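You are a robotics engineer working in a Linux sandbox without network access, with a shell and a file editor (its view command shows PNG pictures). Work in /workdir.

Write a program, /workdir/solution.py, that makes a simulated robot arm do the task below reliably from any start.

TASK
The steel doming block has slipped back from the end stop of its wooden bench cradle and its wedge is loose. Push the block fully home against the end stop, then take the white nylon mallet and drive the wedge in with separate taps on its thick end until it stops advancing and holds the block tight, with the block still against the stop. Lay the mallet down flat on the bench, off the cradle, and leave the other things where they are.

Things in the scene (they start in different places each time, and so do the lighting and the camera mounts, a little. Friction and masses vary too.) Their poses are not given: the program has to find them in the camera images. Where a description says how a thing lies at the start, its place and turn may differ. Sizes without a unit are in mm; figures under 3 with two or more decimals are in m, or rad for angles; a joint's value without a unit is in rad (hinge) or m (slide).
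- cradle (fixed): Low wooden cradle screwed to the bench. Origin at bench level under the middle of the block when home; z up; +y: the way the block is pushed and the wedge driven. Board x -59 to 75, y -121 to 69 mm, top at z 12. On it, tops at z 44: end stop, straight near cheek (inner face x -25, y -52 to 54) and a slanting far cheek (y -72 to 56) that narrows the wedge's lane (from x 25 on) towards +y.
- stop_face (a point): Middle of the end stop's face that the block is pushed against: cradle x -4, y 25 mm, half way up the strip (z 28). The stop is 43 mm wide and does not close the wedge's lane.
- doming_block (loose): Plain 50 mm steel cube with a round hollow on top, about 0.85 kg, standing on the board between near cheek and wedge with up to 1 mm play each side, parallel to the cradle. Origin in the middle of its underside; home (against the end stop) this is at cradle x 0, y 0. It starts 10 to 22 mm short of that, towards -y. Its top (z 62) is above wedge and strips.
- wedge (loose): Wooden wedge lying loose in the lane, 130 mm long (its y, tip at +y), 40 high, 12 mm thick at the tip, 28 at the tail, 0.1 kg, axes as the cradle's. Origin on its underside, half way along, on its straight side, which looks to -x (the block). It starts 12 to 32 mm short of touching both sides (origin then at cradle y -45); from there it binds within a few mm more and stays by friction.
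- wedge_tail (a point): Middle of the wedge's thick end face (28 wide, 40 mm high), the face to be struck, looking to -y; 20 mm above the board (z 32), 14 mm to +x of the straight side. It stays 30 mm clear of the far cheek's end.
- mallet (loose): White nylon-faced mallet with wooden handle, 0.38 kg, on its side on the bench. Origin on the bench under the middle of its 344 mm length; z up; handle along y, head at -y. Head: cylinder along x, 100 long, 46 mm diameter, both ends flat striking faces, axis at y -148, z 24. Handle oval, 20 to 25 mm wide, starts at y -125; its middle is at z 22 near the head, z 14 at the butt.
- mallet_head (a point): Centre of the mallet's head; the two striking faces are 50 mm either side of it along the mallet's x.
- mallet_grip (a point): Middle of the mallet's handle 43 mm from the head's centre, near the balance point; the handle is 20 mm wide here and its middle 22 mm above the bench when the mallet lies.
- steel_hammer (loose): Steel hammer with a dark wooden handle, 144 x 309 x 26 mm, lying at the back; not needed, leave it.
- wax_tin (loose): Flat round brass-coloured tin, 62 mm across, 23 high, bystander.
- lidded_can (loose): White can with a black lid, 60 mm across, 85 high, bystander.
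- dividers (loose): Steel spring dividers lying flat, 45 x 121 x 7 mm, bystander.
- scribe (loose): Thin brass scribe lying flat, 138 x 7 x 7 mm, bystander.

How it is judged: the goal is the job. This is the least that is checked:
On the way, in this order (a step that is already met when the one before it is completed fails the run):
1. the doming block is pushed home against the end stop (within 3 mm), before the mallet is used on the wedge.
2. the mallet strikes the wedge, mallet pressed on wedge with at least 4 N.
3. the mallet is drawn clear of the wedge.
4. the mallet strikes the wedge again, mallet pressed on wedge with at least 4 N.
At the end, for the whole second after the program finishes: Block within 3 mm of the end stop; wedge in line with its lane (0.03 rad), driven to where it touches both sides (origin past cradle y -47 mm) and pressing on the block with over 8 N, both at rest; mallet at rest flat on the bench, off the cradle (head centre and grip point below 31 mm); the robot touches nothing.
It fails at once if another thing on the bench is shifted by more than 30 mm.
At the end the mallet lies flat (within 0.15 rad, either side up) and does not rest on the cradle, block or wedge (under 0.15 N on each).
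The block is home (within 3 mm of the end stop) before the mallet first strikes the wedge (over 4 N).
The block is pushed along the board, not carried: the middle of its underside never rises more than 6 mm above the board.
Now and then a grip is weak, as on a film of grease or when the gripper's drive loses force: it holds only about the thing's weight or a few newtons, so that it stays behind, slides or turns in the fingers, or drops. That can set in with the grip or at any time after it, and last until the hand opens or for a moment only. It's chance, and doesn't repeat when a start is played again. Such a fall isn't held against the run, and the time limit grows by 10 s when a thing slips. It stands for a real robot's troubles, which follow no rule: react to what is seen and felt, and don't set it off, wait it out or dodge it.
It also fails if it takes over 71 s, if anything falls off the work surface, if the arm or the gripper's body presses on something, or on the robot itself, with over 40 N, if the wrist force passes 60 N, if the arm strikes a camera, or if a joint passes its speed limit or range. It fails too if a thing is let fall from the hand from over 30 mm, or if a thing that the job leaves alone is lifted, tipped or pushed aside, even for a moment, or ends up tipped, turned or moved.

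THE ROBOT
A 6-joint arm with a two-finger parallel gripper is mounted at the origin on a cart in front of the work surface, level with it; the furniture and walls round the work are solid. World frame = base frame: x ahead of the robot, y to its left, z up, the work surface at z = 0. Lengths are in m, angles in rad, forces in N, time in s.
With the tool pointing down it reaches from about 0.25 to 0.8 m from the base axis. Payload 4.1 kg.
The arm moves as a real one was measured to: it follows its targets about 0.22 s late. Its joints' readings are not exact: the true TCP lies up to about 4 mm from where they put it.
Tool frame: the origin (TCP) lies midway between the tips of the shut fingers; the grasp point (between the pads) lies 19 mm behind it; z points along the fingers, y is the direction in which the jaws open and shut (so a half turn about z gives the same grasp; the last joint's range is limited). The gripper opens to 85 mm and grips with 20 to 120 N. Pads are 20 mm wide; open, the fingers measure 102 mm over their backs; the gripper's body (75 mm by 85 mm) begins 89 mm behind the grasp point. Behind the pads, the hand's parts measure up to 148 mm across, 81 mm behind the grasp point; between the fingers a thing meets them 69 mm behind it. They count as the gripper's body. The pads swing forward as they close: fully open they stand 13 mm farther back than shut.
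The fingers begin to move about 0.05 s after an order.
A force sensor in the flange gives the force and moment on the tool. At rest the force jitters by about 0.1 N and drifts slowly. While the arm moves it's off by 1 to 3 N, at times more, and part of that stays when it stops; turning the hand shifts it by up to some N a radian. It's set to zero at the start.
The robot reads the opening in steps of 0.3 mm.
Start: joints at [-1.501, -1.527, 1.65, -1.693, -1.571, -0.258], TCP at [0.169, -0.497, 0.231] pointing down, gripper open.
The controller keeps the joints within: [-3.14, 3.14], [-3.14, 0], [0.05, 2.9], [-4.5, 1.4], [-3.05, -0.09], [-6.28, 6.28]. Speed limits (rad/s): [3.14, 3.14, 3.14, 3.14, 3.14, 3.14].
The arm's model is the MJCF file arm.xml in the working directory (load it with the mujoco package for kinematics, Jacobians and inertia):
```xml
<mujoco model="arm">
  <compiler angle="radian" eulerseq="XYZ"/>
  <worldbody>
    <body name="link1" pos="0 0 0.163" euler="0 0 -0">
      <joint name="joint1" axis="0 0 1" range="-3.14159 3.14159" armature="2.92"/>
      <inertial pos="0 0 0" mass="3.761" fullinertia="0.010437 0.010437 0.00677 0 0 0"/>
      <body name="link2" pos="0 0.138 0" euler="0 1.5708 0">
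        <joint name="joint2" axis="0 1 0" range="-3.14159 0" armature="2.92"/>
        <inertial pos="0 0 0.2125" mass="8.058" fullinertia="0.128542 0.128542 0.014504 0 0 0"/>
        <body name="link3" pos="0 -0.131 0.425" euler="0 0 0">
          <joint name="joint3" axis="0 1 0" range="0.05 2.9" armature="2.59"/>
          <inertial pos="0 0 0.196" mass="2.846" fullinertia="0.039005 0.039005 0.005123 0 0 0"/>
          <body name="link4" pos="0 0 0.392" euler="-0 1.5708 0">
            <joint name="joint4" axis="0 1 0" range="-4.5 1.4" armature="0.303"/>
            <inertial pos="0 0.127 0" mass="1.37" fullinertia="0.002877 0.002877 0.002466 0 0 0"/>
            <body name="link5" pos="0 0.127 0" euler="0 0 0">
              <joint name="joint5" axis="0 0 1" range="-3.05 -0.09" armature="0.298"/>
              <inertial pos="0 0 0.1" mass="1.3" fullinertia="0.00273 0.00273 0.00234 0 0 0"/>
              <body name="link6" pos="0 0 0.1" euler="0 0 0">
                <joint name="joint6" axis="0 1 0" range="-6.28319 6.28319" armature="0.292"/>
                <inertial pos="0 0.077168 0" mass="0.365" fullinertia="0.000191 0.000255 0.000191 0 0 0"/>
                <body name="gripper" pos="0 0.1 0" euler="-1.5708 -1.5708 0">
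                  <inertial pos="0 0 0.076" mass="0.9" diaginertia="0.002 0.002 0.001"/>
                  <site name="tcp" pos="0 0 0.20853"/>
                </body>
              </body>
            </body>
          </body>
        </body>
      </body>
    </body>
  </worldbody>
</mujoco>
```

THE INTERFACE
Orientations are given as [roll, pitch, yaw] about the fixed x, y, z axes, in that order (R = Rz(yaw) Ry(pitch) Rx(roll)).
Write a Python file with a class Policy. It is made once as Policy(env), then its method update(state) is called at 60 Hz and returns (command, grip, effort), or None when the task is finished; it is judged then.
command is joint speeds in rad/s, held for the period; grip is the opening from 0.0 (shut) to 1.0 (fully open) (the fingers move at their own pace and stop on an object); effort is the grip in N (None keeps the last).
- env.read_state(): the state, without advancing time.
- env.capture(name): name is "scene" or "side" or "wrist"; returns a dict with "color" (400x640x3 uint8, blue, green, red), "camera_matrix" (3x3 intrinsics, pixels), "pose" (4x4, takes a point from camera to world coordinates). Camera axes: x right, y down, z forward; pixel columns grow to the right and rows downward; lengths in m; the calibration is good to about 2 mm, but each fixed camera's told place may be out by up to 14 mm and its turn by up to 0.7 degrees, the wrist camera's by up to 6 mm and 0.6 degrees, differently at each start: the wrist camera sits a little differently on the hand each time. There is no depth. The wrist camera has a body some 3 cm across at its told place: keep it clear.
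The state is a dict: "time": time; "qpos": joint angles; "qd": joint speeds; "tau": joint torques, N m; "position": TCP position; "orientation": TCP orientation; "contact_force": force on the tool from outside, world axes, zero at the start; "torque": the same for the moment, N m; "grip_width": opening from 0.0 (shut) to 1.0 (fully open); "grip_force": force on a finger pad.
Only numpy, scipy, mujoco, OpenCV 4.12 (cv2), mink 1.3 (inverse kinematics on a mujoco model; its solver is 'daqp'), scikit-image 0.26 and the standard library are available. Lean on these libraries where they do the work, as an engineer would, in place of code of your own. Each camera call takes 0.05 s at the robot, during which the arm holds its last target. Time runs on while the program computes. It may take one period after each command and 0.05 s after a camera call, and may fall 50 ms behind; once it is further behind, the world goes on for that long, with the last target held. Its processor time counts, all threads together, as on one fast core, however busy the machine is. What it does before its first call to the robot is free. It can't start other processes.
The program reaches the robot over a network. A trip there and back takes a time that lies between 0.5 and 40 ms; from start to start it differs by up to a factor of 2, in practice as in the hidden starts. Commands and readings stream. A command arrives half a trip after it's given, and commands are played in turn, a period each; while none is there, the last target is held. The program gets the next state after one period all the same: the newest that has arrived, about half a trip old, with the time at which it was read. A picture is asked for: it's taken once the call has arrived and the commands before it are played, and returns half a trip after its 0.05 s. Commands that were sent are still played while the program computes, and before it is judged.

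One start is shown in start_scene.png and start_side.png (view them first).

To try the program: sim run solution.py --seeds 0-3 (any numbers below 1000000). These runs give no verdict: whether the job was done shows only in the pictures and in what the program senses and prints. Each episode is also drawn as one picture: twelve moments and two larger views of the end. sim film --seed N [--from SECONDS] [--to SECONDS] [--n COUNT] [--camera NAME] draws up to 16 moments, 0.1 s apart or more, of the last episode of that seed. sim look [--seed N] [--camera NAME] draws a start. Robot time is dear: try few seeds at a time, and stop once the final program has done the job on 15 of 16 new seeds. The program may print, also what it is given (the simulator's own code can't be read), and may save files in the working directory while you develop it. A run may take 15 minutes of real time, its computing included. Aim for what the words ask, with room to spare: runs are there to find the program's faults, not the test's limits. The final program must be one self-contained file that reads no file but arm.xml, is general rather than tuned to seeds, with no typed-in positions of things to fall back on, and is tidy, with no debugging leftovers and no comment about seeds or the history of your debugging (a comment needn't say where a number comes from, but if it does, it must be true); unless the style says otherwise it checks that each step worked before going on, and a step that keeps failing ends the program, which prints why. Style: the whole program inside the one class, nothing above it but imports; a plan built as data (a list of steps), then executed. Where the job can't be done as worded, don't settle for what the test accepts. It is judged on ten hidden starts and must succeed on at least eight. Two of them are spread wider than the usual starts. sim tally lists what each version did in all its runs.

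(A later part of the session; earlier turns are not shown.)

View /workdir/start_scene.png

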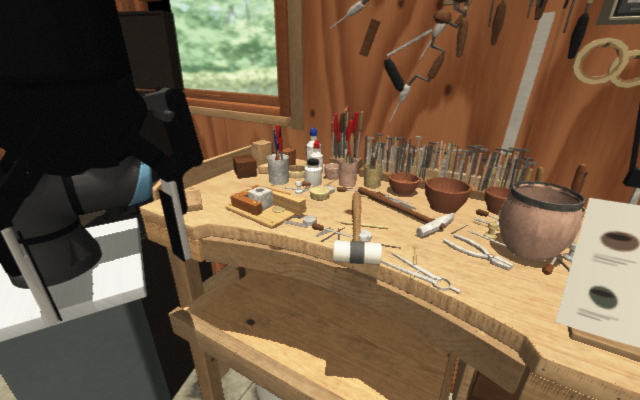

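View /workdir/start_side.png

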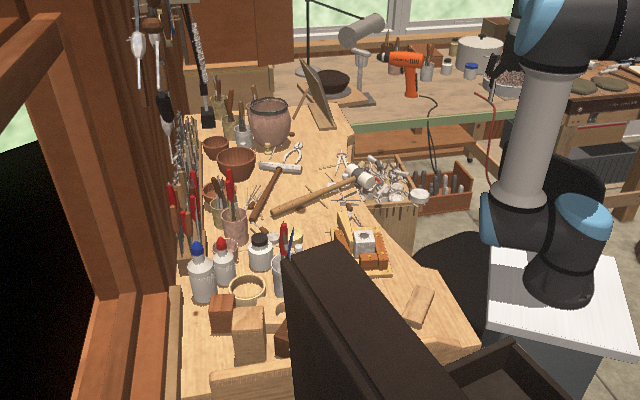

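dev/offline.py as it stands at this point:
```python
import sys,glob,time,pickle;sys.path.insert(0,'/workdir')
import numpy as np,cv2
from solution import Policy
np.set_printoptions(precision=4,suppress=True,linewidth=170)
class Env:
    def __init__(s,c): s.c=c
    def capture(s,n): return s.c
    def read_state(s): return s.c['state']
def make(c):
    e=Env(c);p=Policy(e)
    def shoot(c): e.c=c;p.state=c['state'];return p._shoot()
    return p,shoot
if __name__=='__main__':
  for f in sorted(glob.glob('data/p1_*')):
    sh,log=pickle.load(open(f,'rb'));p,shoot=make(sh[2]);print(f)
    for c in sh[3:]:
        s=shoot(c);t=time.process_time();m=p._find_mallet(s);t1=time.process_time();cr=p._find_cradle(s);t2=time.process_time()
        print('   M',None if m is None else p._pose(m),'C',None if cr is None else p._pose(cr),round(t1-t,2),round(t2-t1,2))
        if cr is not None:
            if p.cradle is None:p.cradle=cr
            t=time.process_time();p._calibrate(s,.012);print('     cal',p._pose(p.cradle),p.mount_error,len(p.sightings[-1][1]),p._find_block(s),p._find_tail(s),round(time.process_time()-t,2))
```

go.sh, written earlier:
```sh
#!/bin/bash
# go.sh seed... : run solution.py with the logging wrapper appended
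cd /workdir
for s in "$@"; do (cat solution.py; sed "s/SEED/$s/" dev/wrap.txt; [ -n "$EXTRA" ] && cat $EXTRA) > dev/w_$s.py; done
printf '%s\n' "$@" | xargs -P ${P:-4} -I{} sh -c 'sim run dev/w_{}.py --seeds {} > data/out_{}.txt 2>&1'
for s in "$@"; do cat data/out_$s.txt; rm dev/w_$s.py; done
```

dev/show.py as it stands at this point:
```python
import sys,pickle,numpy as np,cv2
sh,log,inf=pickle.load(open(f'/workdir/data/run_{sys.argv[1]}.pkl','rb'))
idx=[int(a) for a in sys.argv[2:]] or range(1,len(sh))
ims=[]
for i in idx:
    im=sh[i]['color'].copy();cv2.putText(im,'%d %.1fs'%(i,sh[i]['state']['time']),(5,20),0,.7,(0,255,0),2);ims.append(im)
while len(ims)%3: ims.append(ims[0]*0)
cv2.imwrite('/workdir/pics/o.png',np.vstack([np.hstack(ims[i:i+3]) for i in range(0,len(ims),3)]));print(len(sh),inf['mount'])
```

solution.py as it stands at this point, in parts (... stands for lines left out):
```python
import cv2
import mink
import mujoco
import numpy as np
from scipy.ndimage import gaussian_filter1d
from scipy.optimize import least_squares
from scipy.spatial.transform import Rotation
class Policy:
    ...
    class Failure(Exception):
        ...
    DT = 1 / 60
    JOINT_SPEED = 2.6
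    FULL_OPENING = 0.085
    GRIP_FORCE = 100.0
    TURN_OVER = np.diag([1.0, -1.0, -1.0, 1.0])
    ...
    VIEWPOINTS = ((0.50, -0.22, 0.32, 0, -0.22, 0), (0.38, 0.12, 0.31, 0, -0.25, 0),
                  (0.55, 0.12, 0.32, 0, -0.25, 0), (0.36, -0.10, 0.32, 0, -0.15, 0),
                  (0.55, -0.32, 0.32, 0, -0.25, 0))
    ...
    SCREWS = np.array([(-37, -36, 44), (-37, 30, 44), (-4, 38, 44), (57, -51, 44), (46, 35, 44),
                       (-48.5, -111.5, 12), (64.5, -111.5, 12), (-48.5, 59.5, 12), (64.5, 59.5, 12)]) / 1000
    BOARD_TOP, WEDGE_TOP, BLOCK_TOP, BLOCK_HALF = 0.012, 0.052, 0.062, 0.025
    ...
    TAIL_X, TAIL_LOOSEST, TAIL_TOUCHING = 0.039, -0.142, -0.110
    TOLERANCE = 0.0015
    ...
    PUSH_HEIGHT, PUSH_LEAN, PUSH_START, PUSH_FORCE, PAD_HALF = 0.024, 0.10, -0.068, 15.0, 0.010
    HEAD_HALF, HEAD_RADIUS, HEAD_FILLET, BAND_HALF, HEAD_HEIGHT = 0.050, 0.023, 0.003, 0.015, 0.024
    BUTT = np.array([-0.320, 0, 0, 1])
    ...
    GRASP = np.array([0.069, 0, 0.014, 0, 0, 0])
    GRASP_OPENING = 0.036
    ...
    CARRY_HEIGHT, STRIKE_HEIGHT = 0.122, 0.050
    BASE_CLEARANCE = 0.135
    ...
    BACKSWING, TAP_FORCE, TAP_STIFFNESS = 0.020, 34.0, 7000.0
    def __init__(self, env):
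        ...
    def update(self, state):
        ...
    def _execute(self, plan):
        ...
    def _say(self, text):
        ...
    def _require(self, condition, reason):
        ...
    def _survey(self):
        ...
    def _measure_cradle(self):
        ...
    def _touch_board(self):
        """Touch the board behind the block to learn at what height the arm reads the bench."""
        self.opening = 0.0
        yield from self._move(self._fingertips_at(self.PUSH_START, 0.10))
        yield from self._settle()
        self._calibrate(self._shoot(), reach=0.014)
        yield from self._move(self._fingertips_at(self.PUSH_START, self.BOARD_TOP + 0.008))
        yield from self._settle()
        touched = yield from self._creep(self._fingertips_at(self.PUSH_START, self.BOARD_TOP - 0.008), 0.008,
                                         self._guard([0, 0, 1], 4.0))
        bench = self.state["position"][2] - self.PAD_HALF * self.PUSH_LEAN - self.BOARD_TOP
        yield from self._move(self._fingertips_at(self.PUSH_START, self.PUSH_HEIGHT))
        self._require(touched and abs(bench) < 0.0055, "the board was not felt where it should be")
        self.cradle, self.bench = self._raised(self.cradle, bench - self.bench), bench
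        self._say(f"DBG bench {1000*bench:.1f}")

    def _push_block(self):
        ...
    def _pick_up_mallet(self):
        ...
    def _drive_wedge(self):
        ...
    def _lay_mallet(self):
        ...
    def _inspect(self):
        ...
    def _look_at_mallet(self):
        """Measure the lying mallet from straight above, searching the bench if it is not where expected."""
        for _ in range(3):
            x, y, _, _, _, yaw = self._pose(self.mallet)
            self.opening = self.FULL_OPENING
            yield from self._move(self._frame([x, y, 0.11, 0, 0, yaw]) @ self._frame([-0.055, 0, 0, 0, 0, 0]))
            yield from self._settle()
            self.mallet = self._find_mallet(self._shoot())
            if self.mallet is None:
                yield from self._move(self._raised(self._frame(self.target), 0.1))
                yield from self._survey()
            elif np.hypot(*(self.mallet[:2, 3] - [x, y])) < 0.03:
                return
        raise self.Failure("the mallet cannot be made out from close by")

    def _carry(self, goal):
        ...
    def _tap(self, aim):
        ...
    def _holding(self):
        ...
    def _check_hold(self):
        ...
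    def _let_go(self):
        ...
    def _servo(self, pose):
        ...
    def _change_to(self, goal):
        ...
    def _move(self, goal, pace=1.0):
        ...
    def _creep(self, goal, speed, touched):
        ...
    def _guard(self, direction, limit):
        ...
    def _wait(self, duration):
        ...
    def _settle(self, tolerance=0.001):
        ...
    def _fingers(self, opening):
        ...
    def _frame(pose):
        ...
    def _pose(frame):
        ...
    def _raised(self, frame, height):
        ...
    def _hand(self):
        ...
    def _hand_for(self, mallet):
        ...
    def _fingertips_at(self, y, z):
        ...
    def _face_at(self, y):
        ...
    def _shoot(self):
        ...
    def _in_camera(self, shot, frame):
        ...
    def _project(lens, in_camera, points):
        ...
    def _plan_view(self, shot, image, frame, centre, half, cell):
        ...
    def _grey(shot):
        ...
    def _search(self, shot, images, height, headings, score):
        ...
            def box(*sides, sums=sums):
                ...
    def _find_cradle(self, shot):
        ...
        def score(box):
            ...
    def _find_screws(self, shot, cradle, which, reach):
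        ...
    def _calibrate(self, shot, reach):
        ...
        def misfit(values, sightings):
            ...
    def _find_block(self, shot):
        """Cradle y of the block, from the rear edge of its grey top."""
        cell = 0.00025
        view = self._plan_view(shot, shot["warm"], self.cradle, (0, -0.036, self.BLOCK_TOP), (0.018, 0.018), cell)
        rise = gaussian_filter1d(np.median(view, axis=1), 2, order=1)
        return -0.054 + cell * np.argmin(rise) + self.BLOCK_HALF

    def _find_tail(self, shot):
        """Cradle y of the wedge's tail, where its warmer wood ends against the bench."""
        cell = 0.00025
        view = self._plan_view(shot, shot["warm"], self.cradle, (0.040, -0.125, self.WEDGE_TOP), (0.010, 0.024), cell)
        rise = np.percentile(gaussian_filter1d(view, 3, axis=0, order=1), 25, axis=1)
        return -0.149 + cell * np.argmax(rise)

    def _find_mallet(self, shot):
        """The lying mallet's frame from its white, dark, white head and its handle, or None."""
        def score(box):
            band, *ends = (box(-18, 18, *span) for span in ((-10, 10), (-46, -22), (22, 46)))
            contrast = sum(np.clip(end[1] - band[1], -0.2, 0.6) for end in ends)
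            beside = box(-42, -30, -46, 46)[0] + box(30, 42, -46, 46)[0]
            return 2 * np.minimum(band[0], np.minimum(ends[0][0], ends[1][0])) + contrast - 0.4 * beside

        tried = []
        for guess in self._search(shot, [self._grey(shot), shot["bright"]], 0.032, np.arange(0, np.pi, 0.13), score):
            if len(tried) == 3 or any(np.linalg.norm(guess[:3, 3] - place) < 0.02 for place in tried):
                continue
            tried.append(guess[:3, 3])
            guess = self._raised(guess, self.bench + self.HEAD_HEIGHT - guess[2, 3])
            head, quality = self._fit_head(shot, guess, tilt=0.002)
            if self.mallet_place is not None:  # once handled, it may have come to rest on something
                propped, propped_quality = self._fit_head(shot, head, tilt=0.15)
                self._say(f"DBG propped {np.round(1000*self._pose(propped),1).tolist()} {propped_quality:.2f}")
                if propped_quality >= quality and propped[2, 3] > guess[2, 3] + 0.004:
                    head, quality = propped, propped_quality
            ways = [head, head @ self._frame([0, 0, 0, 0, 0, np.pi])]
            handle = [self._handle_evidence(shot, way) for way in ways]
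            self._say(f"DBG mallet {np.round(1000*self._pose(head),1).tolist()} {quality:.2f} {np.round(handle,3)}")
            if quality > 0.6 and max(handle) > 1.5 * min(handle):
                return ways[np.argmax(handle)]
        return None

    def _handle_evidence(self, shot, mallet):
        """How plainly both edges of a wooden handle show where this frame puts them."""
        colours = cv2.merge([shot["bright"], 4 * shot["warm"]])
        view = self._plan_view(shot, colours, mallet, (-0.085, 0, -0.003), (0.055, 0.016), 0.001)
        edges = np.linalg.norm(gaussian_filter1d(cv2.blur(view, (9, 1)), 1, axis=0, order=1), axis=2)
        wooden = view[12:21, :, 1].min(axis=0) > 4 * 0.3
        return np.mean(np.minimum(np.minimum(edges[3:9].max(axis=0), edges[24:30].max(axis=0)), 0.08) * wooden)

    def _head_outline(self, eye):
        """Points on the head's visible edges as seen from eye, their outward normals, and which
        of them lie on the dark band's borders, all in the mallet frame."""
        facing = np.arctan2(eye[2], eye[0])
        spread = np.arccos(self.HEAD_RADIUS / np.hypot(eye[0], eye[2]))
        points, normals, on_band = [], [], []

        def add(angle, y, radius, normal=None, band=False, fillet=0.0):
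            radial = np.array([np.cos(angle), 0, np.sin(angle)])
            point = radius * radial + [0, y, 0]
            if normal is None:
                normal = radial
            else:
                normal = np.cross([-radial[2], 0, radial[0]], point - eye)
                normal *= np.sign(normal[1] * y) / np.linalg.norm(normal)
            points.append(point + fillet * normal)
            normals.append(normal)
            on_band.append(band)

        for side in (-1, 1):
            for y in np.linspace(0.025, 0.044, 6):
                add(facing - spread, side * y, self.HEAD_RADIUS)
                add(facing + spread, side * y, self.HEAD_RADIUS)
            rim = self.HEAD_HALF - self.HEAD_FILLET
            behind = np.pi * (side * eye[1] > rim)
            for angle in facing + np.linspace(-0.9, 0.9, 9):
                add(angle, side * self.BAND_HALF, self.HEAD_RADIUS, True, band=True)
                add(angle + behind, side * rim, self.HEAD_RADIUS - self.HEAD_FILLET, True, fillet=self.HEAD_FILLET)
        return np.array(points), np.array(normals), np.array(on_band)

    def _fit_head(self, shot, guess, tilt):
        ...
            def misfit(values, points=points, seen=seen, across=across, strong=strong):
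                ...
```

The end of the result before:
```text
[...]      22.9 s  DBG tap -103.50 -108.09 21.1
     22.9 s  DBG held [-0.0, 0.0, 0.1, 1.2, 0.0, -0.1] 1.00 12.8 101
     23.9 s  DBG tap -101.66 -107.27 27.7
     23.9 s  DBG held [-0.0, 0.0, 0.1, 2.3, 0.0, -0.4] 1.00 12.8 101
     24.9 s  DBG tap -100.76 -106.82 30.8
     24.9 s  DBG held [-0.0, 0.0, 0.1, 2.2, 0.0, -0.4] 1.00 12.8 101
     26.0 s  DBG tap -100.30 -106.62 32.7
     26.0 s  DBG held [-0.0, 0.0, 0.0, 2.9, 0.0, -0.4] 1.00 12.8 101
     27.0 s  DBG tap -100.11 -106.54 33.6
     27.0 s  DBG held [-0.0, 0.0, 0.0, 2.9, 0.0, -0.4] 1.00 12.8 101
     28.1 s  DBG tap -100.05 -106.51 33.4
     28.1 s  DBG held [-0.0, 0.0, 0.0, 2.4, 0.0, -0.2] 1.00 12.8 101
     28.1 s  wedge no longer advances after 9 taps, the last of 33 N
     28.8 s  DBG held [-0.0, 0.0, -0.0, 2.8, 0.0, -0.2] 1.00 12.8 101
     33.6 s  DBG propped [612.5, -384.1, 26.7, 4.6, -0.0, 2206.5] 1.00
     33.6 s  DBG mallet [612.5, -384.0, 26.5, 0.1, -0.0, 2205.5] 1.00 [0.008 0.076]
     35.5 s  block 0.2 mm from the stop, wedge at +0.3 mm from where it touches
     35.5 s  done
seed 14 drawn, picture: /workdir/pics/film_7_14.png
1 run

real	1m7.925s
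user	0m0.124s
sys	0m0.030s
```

```bash
cd /workdir; cat > dev/tails.py <<'E'
from offline import *
ims=[]
for sd in sys.argv[1:]:
    sh,log,inf=pickle.load(open(f'data/run_{sd}.pkl','rb'));p,shoot=make(sh[0]);p.mount_error=inf['mount'];p.cradle=inf['cradle']
    col=[]
    C=inf['cradle'];loc=[(c['state']['position']-C[:3,3])@C[:3,:3] for c in sh]
    views=[i for i,l in enumerate(loc) if abs(l[2]-.14)<.01 and abs(l[1])<.05];taps=[i for i,l in enumerate(loc) if abs(l[2]-.036)<.006 and abs(l[0]+.03)<.01]
    for i in (views[0],taps[-1],views[-1]):
        s=shoot(sh[i]);a=p._plan_view(s,sh[i]['color'],C,(.04,-.125,.052),(.022,.032),.0002)
        w=p._plan_view(s,s['warm'],C,(.04,-.125,.052),(.022,.032),.0002);w=cv2.cvtColor(np.uint8(np.clip(w*350,0,255)),8)
        im=np.hstack([a,w]);t=p._find_tail(s);r=int(round((t+.157)/.0002));im[r,:30]=(0,0,255);im[235,190:250]=(0,255,0)
        im=im[::-1].copy();cv2.putText(im,'%s %.1f'%(sd,t*1e3),(5,20),0,.6,(0,255,0),2);col.append(im)
    ims.append(np.vstack(col))
cv2.imwrite('pics/o.png',np.hstack(ims))
E
python dev/tails.py 5 6 14
```

View /workdir/pics/o.png

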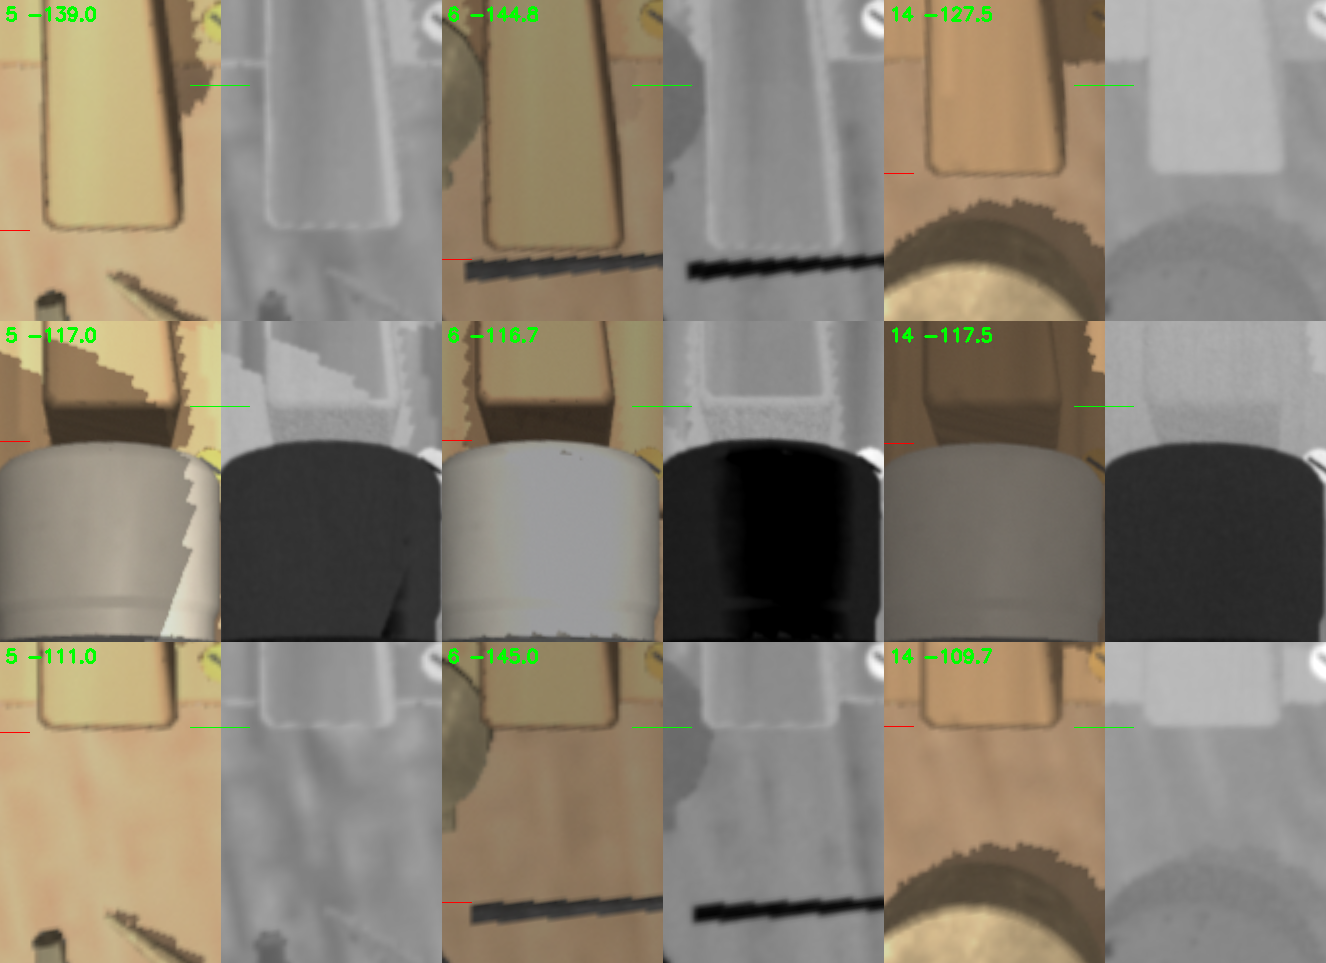

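```bash
cd /workdir; python - <<'E'
import pickle,numpy as np
for sd in (5,6,14):
    sh,log,inf=pickle.load(open(f'data/run_{sd}.pkl','rb'));C=inf['cradle']
    P=np.array([(l[0]['position']-C[:3,3])@C[:3,:3] for l in log])*1e3;T=np.array([l[0]['torque']@C[:3,:3] for l in log])
    m=(abs(P[:,2]-36)<4)&(abs(P[:,0]+30)<4);y=P[m,1]+50;f=-(T[m,0]-np.median(T[m,0]))/.3;tz=T[m,2]
    print(sd,'ty held',np.median(T[m,1]).round(3),'empty',np.median(T[(abs(P[:,2]-140)<3)&(abs(P[:,1]-5)<8),1]).round(3),'tz',tz.min().round(2))
    for lev in (3,10):
        up=[np.interp(lev,f[i:i+2],y[i:i+2]) for i in range(len(f)-1) if f[i]<lev<=f[i+1]]
        dn=[np.interp(lev,f[i:i+2][::-1],y[i:i+2][::-1]) for i in range(len(f)-1) if f[i]>=lev>f[i+1]]
        print('  ',lev,np.round(up,2),np.round(dn,2))
E
cat > dev/pull.txt <<'E'
    def _inspect(s):
        yield from s._measure_cradle()
        at=lambda y,z: s.cradle@s._frame([.038,y,z,0,0,np.pi/2])
        s.opening=.045
        yield from s._move(at(-.098,.09)); yield from s._move(at(-.098,.022)); yield from s._settle()
        yield from s._wait(8)
        s.GRIP_FORCE=80
        yield from s._fingers(0); yield from s._wait(.3)
        b=s.state['contact_force'];out=[]
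        for v in s._creep(at(-.112,.022),.004,lambda:(s.state['contact_force']-b)@s.cradle[:3,1]>45):
            yield v
            out.append((round(1000*np.linalg.solve(s.cradle,s._hand())[1,3],2).item(),round((s.state['contact_force']-b)@s.cradle[:3,1],1).item()))
        print('PULL',out[::8])
        yield from s._fingers(.045)
E
cp data/run_6.pkl data/run_6a.pkl; EXTRA=dev/pull.txt dev/go.sh 1 11 | grep -v "DBG held"
```

```text
5 ty held 0.154 empty 0.152 tz -1.28
   3 [-110.41 -110.57 -110.64 -110.12 -110.13 -110.35 -110.29 -110.24] [-110.2  -109.99 -109.89 -109.82 -109.82 -109.83 -109.77 -109.78]
   10 [-109.48 -109.34 -109.3  -109.21 -109.34 -109.33 -109.32] [-109.21 -108.97 -108.89 -108.85 -108.84 -108.8  -108.83]
6 ty held 0.184 empty 0.186 tz -1.64
   3 [-110.02 -110.16 -109.86 -109.76 -109.98 -109.75 -109.66 -109.65] [-109.99 -109.74 -109.56 -109.51 -109.45 -109.42 -109.42 -109.42]
   10 [-109.17 -108.99 -108.9  -108.9  -108.85 -108.81 -108.8 ] [-108.97 -108.64 -108.52 -108.43 -108.42 -108.39 -108.4 ]
14 ty held -0.021 empty -0.018 tz -1.43
   3 [-110.11 -110.09 -110.21 -110.02 -110.13 -109.86 -109.75 -109.73] [-110.03 -109.83 -109.65 -109.55 -109.48 -109.5  -109.49 -109.48]
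   10 [-109.23 -109.13 -109.04 -108.97 -108.99 -108.95 -108.94] [-109.11 -108.88 -108.7  -108.62 -108.61 -108.58 -108.57]
seed 1: ran (57.2 s, 0.61 s of it while the program computed)
  peaks (forces smoothed over 0.04 s; joint_speed as a share of its limit): {'wrist_N': 34.48, 'joint_speed': 0.73}
  printed:
      1.8 s  DBG mallet [505.1, -195.9, 24.1, -0.0, 0.0, 2412.6] 0.98 [0.061 0.041]
      1.8 s  DBG mallet [362.1, -432.1, 24.2, 0.0, -0.0, 111.4] 0.05 [0. 0.]
      1.8 s  DBG mallet [371.6, -414.2, 24.0, -0.1, -0.0, 571.0] 0.28 [0. 0.]
      3.6 s  DBG mallet [506.4, -196.4, 24.8, 0.0, -0.0, 2416.5] 0.97 [0.047 0.042]
      3.6 s  DBG mallet [261.2, -12.8, 24.0, -0.0, 0.0, -2967.2] 0.18 [0.004 0.   ]
      3.6 s  DBG mallet [280.1, -55.5, 24.0, -0.0, -0.0, 1542.4] 0.25 [0.    0.005]
      5.0 s  DBG mallet [505.8, -195.3, 23.9, -0.1, -0.0, 2410.0] 0.98 [0.044 0.   ]
      6.5 s  block 13.0 mm from the stop, wedge at -18.8 mm from where it touches
     10.4 s  DBG bench 1.5
     12.6 s  DBG push -34.1
     14.0 s  DBG block home, gap -0.0 mm; cradle [0.437, 0.034, 0.002, 0.001, -0.001, 0.25] mount [3.7, -3.4, -0.8, 0.9, 0.6, -0.4]
     15.4 s  DBG mallet [509.9, -199.0, 25.3, 0.0, 0.0, 2413.0] 0.95 [0.059 0.015]
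     22.5 s  DBG tap -118.75 -120.70 2.1
     23.4 s  DBG tap -108.75 -110.90 1.5
     24.4 s  DBG tap -106.75 -109.44 8.6
     25.4 s  DBG tap -104.25 -108.23 17.4
     26.4 s  DBG tap -101.87 -107.08 26.6
     27.5 s  DBG tap -100.82 -106.54 29.3
     28.5 s  DBG tap -100.15 -106.23 31.8
     29.6 s  DBG tap -99.83 -106.08 32.8
     30.6 s  DBG tap -99.66 -106.00 32.9
     31.7 s  DBG tap -99.50 -105.93 34.2
     31.7 s  wedge no longer advances after 10 taps, the last of 34 N
     38.9 s  DBG propped [510.8, -200.4, 24.6, 5.7, 0.0, 2413.1] 0.95
     38.9 s  DBG mallet [510.9, -200.3, 24.9, 0.1, 0.0, 2412.9] 0.95 [0.06  0.014]
     41.2 s  block -0.0 mm from the stop, wedge at +0.3 mm from where it touches
    PULL [(-98.11, 0.0), (-98.13, 0.5), (-98.18, 3.5), (-98.26, 7.7), (-98.34, 12.1), (-98.45, 16.2), (-100.14, 2.1), (-100.84, 2.8), (-101.39, 2.7), (-101.93, 2.5), (-102.47, 2.7), (-103.01, 2.6), (-103.55, 2.6), (-104.1, 2.4), (-104.63, 2.4), (-105.18, 2.1), (-105.7, 1.9), (-106.24, 2.4), (-106.78, 2.3), (-107.31, 2.6), (-107.84, 2.0), (-108.38, 2.0), (-108.91, 2.4), (-109.44, 2.4), (-109.98, 2.9), (-110.51, 2.8), (-111.04, 2.5)]
     55.8 s  done
seed 1 drawn, picture: /workdir/pics/film_10_1.png
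1 run
seed 11: ran (49.64 s, 0.28 s of it while the program computed)
  peaks (forces smoothed over 0.04 s; joint_speed as a share of its limit): {'wrist_N': 33.28, 'joint_speed': 0.73}
  printed:
      1.8 s  DBG mallet [710.4, -88.0, 20.3, -0.2, -0.0, 1114.0] 0.93 [0.077 0.01 ]
      3.7 s  block 11.0 mm from the stop, wedge at -13.2 mm from where it touches
      7.5 s  DBG bench 1.4
      9.8 s  DBG push -34.2
     11.1 s  DBG block home, gap -0.0 mm; cradle [0.437, 0.085, 0.001, 0.0, -0.007, 0.056] mount [-0.1, -5.3, -3.7, 0.2, -10.8, -3.5]
     12.7 s  DBG mallet [716.2, -79.9, 25.7, -0.2, 0.0, 1113.8] 0.98 [0.08  0.003]
     19.1 s  DBG tap -113.25 -115.34 1.5
     20.1 s  DBG tap -108.00 -110.43 7.2
     21.1 s  DBG tap -105.50 -109.13 16.1
     22.1 s  DBG tap -103.00 -107.88 26.3
     23.1 s  DBG tap -101.91 -107.34 29.6
     24.1 s  DBG tap -101.28 -107.04 32.1
     25.2 s  DBG tap -101.01 -106.91 33.7
     26.2 s  DBG tap -100.97 -106.89 33.0
     26.2 s  wedge no longer advances after 8 taps, the last of 33 N
     31.9 s  DBG propped [716.1, -80.4, 25.8, -13.4, 0.0, 1114.4] 0.98
     31.9 s  DBG mallet [716.0, -80.4, 25.7, -0.1, 0.0, 1113.3] 0.98 [0.08  0.003]
     33.6 s  block 0.2 mm from the stop, wedge at +0.3 mm from where it touches
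    PULL [(-98.1, -0.0), (-98.12, 0.6), (-98.18, 3.2), (-98.26, 6.8), (-98.34, 10.7), (-98.43, 14.9), (-99.97, 1.7), (-100.74, 2.0), (-101.29, 1.6), (-101.83, 1.6), (-102.37, 1.6), (-102.92, 1.6), (-103.46, 1.6), (-104.0, 1.7), (-104.55, 1.3), (-105.08, 1.3), (-105.63, 1.4), (-106.17, 1.1), (-106.71, 1.3), (-107.25, 1.2), (-107.78, 1.2), (-108.32, 1.1), (-108.85, 1.1), (-109.38, 1.5), (-109.92, 1.6), (-110.45, 1.5), (-110.98, 1.8)]
     48.3 s  done
seed 11 drawn, picture: /workdir/pics/film_11_11.png
1 run
```

```bash
cd /workdir; python dev/show.py 1 1 2 3 7 8 10; cat > dev/prof.py <<'E'
from offline import *
from scipy.ndimage import gaussian_filter1d as g, maximum_filter1d as mx
for sd in sys.argv[1:]:
    sh,log,inf=pickle.load(open(f'data/run_{sd}.pkl','rb'));p,shoot=make(sh[0]);p.mount_error=inf['mount'];p.cradle=C=inf['cradle']
    loc=[(c['state']['position']-C[:3,3])@C[:3,:3] for c in sh]
    for i in [i for i,l in enumerate(loc) if abs(l[2]-.14)<.01 and abs(l[1])<.05]:
        s=shoot(sh[i]);cell=.00025
        v=p._plan_view(s,s['warm'],C,(.04,-.125,.052),(.01,.02),cell);r=np.percentile(g(v,3,axis=0,order=1),25,axis=1)
        v=p._plan_view(s,s['bright'],C,(.032,.005,.052),(.0035,.02),cell);t=mx(np.abs(np.median(g(v,3,axis=0,order=1),axis=1)),7)
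        sc=np.minimum(r,.008)*np.minimum(t,.01)+1e-4*r;k=sc.argmax();far=abs(np.arange(len(r))-k)>10
        print(sd,i,-145+k/4,'r %.4f (%.4f) t %.4f (%.4f, med %.4f) ratio %.1f'%(r[k],r[far].max(),t[k],t[far].max(),np.median(t),sc[k]/sc[far].max()))
E
python dev/prof.py 5 6 14 1 11
```

View /workdir/pics/o.png

```text
24 [ 0.00373098 -0.00335463 -0.00057175  0.00119644  0.00076034 -0.00144794]
5 3 -139.0 r 0.0045 (-0.0000) t 0.0505 (0.0341, med 0.0004) ratio -3306.9
5 23 -111.0 r 0.0025 (0.0007) t 0.0286 (0.0471, med 0.0004) ratio 10.6
6 2 -144.25 r 0.0187 (0.0001) t 0.0750 (0.0597, med 0.0005) ratio 1516.4
6 22 -110.75 r 0.0027 (0.0085) t 0.0351 (0.0284, med 0.0013) ratio 1.2
6 23 -110.75 r 0.0026 (0.0108) t 0.0345 (0.0243, med 0.0015) ratio 1.1
14 2 -127.5 r 0.0093 (0.0016) t 0.0117 (0.0128, med 0.0008) ratio 5.8
14 20 -109.75 r 0.0085 (0.0017) t 0.0123 (0.0093, med 0.0007) ratio 6.2
1 4 -128.75 r 0.0118 (0.0002) t 0.0359 (0.0456, med 0.0003) ratio 203.3
1 23 -109.75 r 0.0110 (0.0004) t 0.0325 (0.0381, med 0.0002) ratio 22.4
11 2 -123.25 r 0.0151 (0.0003) t 0.0352 (0.0317, med 0.0002) ratio 31.3
11 19 -109.75 r 0.0142 (0.0006) t 0.0387 (0.0290, med 0.0003) ratio 285.1
```

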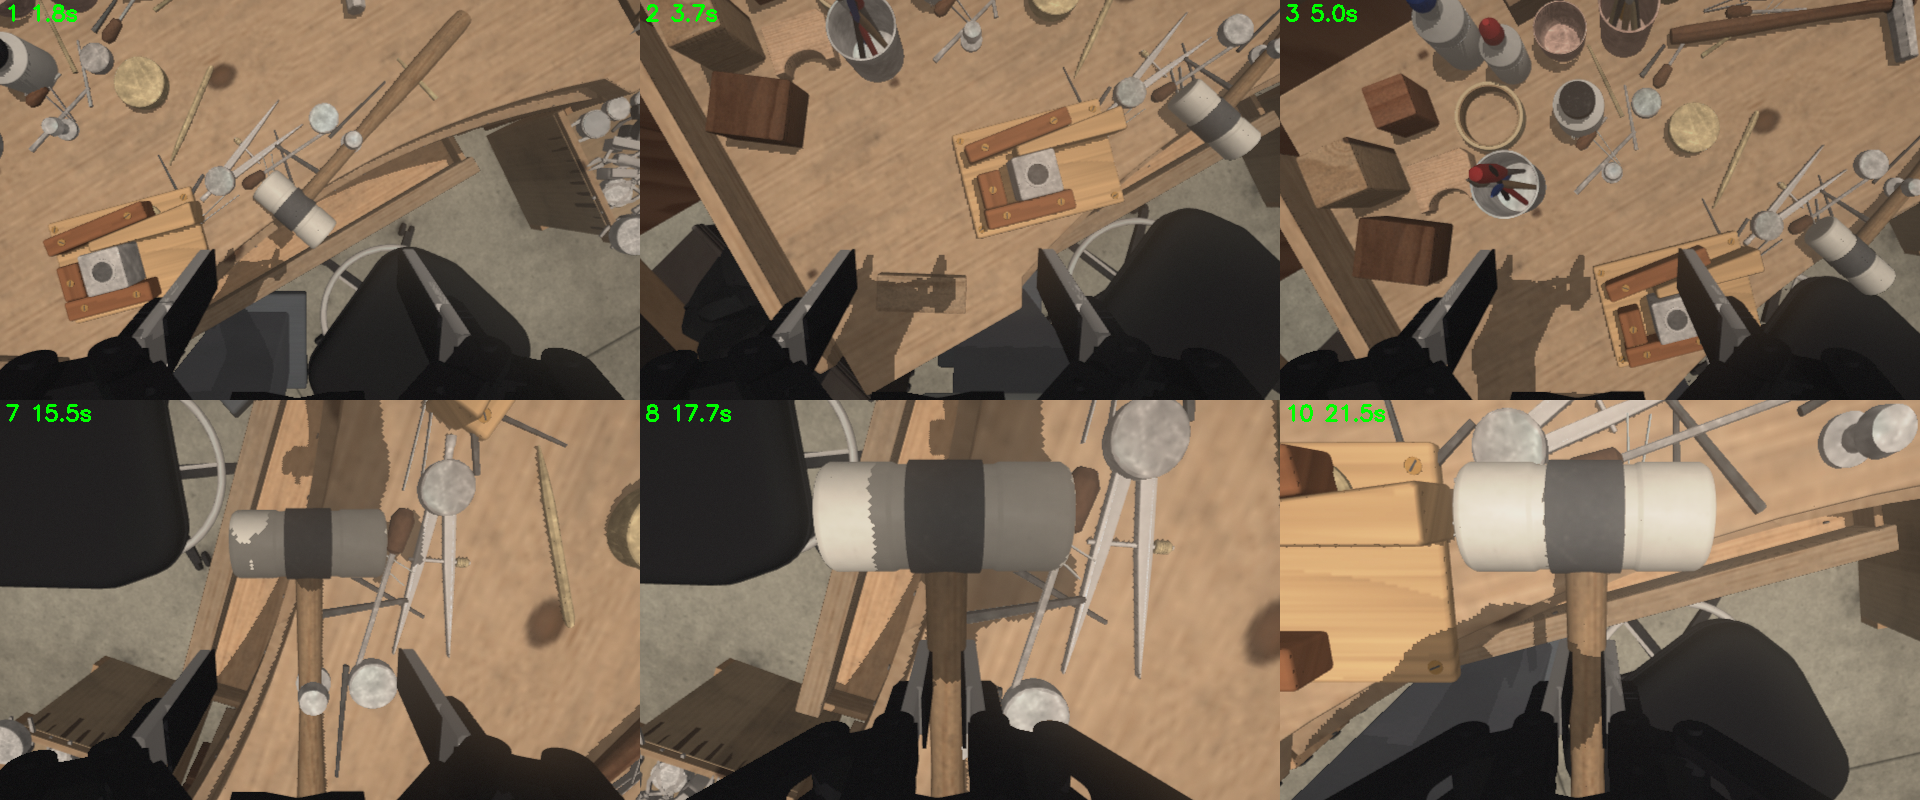

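```bash
cd /workdir; cat > dev/ed.py <<'E'
s=open('/workdir/solution.py').read()
def between(a,b,new):
    global s
    i=s.index(a);j=s.index(b,i);s=s[:i]+new+s[j:];open('/workdir/solution.py','w').write(s)
def rep(a,b):
    global s
    assert s.count(a)==1,(a,s.count(a));s=s.replace(a,b);open('/workdir/solution.py','w').write(s)
E
PYTHONPATH=dev python - <<'E'
from ed import *
rep("import gaussian_filter1d","import gaussian_filter1d, maximum_filter1d")
between("    def _find_tail","    def _find_mallet",'''    def _find_tail(self, shot):
        """Cradle y of the wedge's tail: the foremost place where its warm wood ends across the lane
        and its tip shows as an edge one wedge length further on."""
        def slope(channel, x, y, half_width):
            view = self._plan_view(shot, shot[channel], self.cradle, (x, y, self.WEDGE_TOP), (half_width, reach), cell)
            return gaussian_filter1d(view[::-1], 3, axis=0, order=1)

        cell, middle, reach = 0.00025, -0.125, 0.020
        tail = np.percentile(-slope("warm", self.TAIL_X, middle, 0.009), 25, axis=1)
        tip = maximum_filter1d(np.abs(np.median(slope("bright", 0.032, middle + 0.130, 0.0035), axis=1)), 7)
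        first = np.argmax(np.minimum(tail, 0.002) * np.minimum(tip, 0.006))
        return middle + reach - cell * (first + np.argmax(tail[first:first + 8]))

''')
between("    def _handle_evidence","    def _head_outline",'''    def _handle_evidence(self, shot, mallet):
        """How plainly (0 to 1) both edges of a wooden handle show where this frame puts them."""
        along_handle = mallet @ self._frame([0, 0, 0, 0, -0.03, 0])
        view = self._plan_view(shot, cv2.merge([shot["bright"], 4 * shot["warm"]]), along_handle,
                               (-0.160, 0, 0), (0.130, 0.018), 0.001)
        edges = np.linalg.norm(gaussian_filter1d(cv2.blur(view, (31, 1)), 1, axis=0, order=1), axis=2)
        both = np.minimum(edges[4:11].max(axis=0), edges[26:33].max(axis=0))
        wooden, visible = view[14:23, :, 1].min(axis=0) > 4 * 0.38, view[..., 0].min(axis=0) > 3.0
        return np.sum(np.clip(both / 0.04 - 0.5, 0, 1) * wooden * visible) / max(visible.sum(), 50)

''')
rep("max(handle) > 1.5 * min(handle)","max(handle) > min(handle) + 0.15")
rep("""            elif np.hypot(*(self.mallet[:2, 3] - [x, y])) < 0.03:
""","""            elif np.hypot(*(self.mallet[:2, 3] - [x, y])) < 0.03 and np.cos(self._pose(self.mallet)[5] - yaw) > 0.9:
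""")
rep("self.BOARD_TOP + 0.008","self.BOARD_TOP + 0.009")
rep("abs(bench) < 0.0055","abs(bench) < 0.007")
E
cat > dev/mal.py <<'E'
from offline import *
for sd in sys.argv[1:]:
    sh,log,inf=pickle.load(open(f'data/run_{sd}.pkl','rb'));p,shoot=make(sh[0]);p.mount_error=inf['mount'];p.bench=inf['cradle'][2,3]
    out=[];p._say=lambda t: out.append(t.split('] ',1)[1])
    for i,c in enumerate(sh[1:],1):
        if c['state']['position'][2]>.09 and c['state']['grip_force']<5:
            n=len(out);p._find_mallet(shoot(c));out[n:]=[f'{i}:{o}' for o in out[n:] if float(o[:4])>.42]
    print(sd,*out)
E
python dev/mal.py 0 1 5 6 11 14; python dev/tails.py 5 6 14 1 11; dev/go.sh 2 3 4 7 | grep -v "DBG held\|DBG tap\|propped"
```

```text
0 1:1.00 [0.981 0.   ] 5:1.00 [0.373 0.   ] 23:1.00 [0.377 0.   ]
1 1:0.98 [0.904 0.325] 2:0.95 [0.992 0.223] 3:0.98 [0.835 0.   ] 7:0.95 [0.826 0.269] 22:0.95 [0.841 0.227]
5 1:0.87 [1.    0.026] 2:0.90 [0.994 0.047] 6:0.87 [1.    0.034] 22:0.88 [1.    0.027]
6 1:1.00 [0. 1.] 5:1.00 [0. 1.] 21:1.00 [0. 1.]
11 1:0.93 [1.    0.072] 5:0.98 [0.975 0.   ] 18:0.98 [0.979 0.   ]
14 1:0.98 [0.    0.984] 5:0.98 [0.007 0.978] 19:1.00 [0.001 0.97 ]
seed 2: ran (41.02 s, 0.46 s of it while the program computed)
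  peaks (forces smoothed over 0.04 s; joint_speed as a share of its limit): {'wrist_N': 35.83, 'joint_speed': 0.76}
  printed:
      1.8 s  DBG mallet [526.5, -76.0, 23.7, 0.0, -0.0, 1803.3] 0.95 [0.958 0.045]
      5.1 s  block 10.3 mm from the stop, wedge at -32.2 mm from where it touches
      9.1 s  DBG bench 1.6
     11.3 s  DBG push -34.3
     12.6 s  DBG block home, gap -0.0 mm; cradle [0.44, 0.197, 0.002, 0.002, -0.002, 0.245] mount [-1.2, -5.9, -2.6, -3.1, -3.3, -1.6]
     14.2 s  DBG mallet [531.1, -71.5, 25.3, -0.0, -0.0, 1803.7] 0.93 [0.979 0.   ]
     30.9 s  wedge no longer advances after 11 taps, the last of 34 N
     37.7 s  DBG mallet [532.3, -72.7, 25.4, -0.1, -0.0, 1799.8] 0.90 [0.979 0.   ]
     39.6 s  block 0.2 mm from the stop, wedge at +0.0 mm from where it touches
     39.6 s  done
seed 2 drawn, picture: /workdir/pics/film_12_2.png
1 run
seed 3: ran (41.15 s, 0.37 s of it while the program computed)
  peaks (forces smoothed over 0.04 s; joint_speed as a share of its limit): {'wrist_N': 33.59, 'joint_speed': 0.73}
  printed:
      1.8 s  DBG mallet [552.7, -186.8, 25.4, -0.0, 0.0, 1482.6] 0.98 [0.004 0.982]
      3.8 s  block 16.7 mm from the stop, wedge at -29.0 mm from where it touches
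      7.7 s  DBG bench 1.5
      9.9 s  DBG push -34.2
     11.2 s  DBG block home, gap -0.0 mm; cradle [0.419, 0.095, 0.001, -0.0, -0.005, 0.25] mount [0.0, -0.3, 1.6, 4.7, 0.1, -1.0]
     13.7 s  DBG mallet [554.9, -186.3, 26.8, -0.0, -0.0, 1481.8] 0.98 [0.002 0.914]
     31.6 s  wedge no longer advances after 10 taps, the last of 33 N
     37.7 s  DBG mallet [555.3, -187.3, 26.7, -0.1, -0.0, 1483.3] 0.98 [0.    0.936]
     39.7 s  block 0.2 mm from the stop, wedge at +0.0 mm from where it touches
     39.7 s  done
seed 3 drawn, picture: /workdir/pics/film_14_3.png
1 run
seed 4: ran (44.55 s, 0.38 s of it while the program computed)
  peaks (forces smoothed over 0.04 s; joint_speed as a share of its limit): {'wrist_N': 33.83, 'joint_speed': 0.73}
  printed:
      1.8 s  DBG mallet [538.0, -259.9, 23.2, -0.0, 0.0, 2113.0] 0.93 [0.968 0.238]
      3.7 s  block 11.2 mm from the stop, wedge at -26.5 mm from where it touches
      7.6 s  DBG bench 1.7
      9.8 s  DBG push -34.2
     11.1 s  DBG block home, gap -0.3 mm; cradle [0.501, 0.069, 0.002, 0.002, -0.001, 0.243] mount [-0.3, 0.9, -5.2, -0.9, 0.5, -0.8]
     12.8 s  DBG mallet [538.4, -259.0, 25.5, 0.0, 0.0, 2105.5] 0.88 [0.84  0.615]
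     15.0 s  could not pick up the mallet: the grip is weak
     17.0 s  DBG mallet [538.4, -259.3, 25.4, -0.0, 0.0, 2107.1] 0.90 [0.84  0.638]
     34.1 s  wedge no longer advances after 11 taps, the last of 34 N
     41.0 s  DBG mallet [539.3, -260.3, 25.5, 0.0, 0.0, 2112.1] 0.88 [0.84  0.676]
     43.1 s  block -0.0 mm from the stop, wedge at -0.8 mm from where it touches
     43.1 s  done
seed 4 drawn, picture: /workdir/pics/film_15_4.png
1 run
seed 7: ran (35.89 s, 0.38 s of it while the program computed)
  peaks (forces smoothed over 0.04 s; joint_speed as a share of its limit): {'wrist_N': 34.58, 'joint_speed': 0.74}
  printed:
      1.8 s  DBG mallet [604.9, -68.3, 24.0, -0.0, -0.0, 1368.5] 0.98 [1.    0.165]
      3.8 s  block 17.2 mm from the stop, wedge at -14.8 mm from where it touches
      7.7 s  DBG bench 1.4
     10.0 s  DBG push -34.0
     11.3 s  DBG block home, gap -0.0 mm; cradle [0.416, 0.122, 0.001, 0.0, -0.002, 0.275] mount [1.5, -1.4, 0.2, 2.8, -1.8, 0.4]
     12.8 s  DBG mallet [609.4, -67.0, 25.5, -0.2, 0.0, 1369.8] 0.98 [1. 0.]
     26.2 s  wedge no longer advances after 8 taps, the last of 34 N
     32.7 s  DBG mallet [610.5, -68.2, 25.5, -0.2, -0.0, 1370.9] 0.98 [1. 0.]
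     34.4 s  block -0.0 mm from the stop, wedge at +0.0 mm from where it touches
     34.4 s  done
seed 7 drawn, picture: /workdir/pics/film_13_7.png
1 run
```

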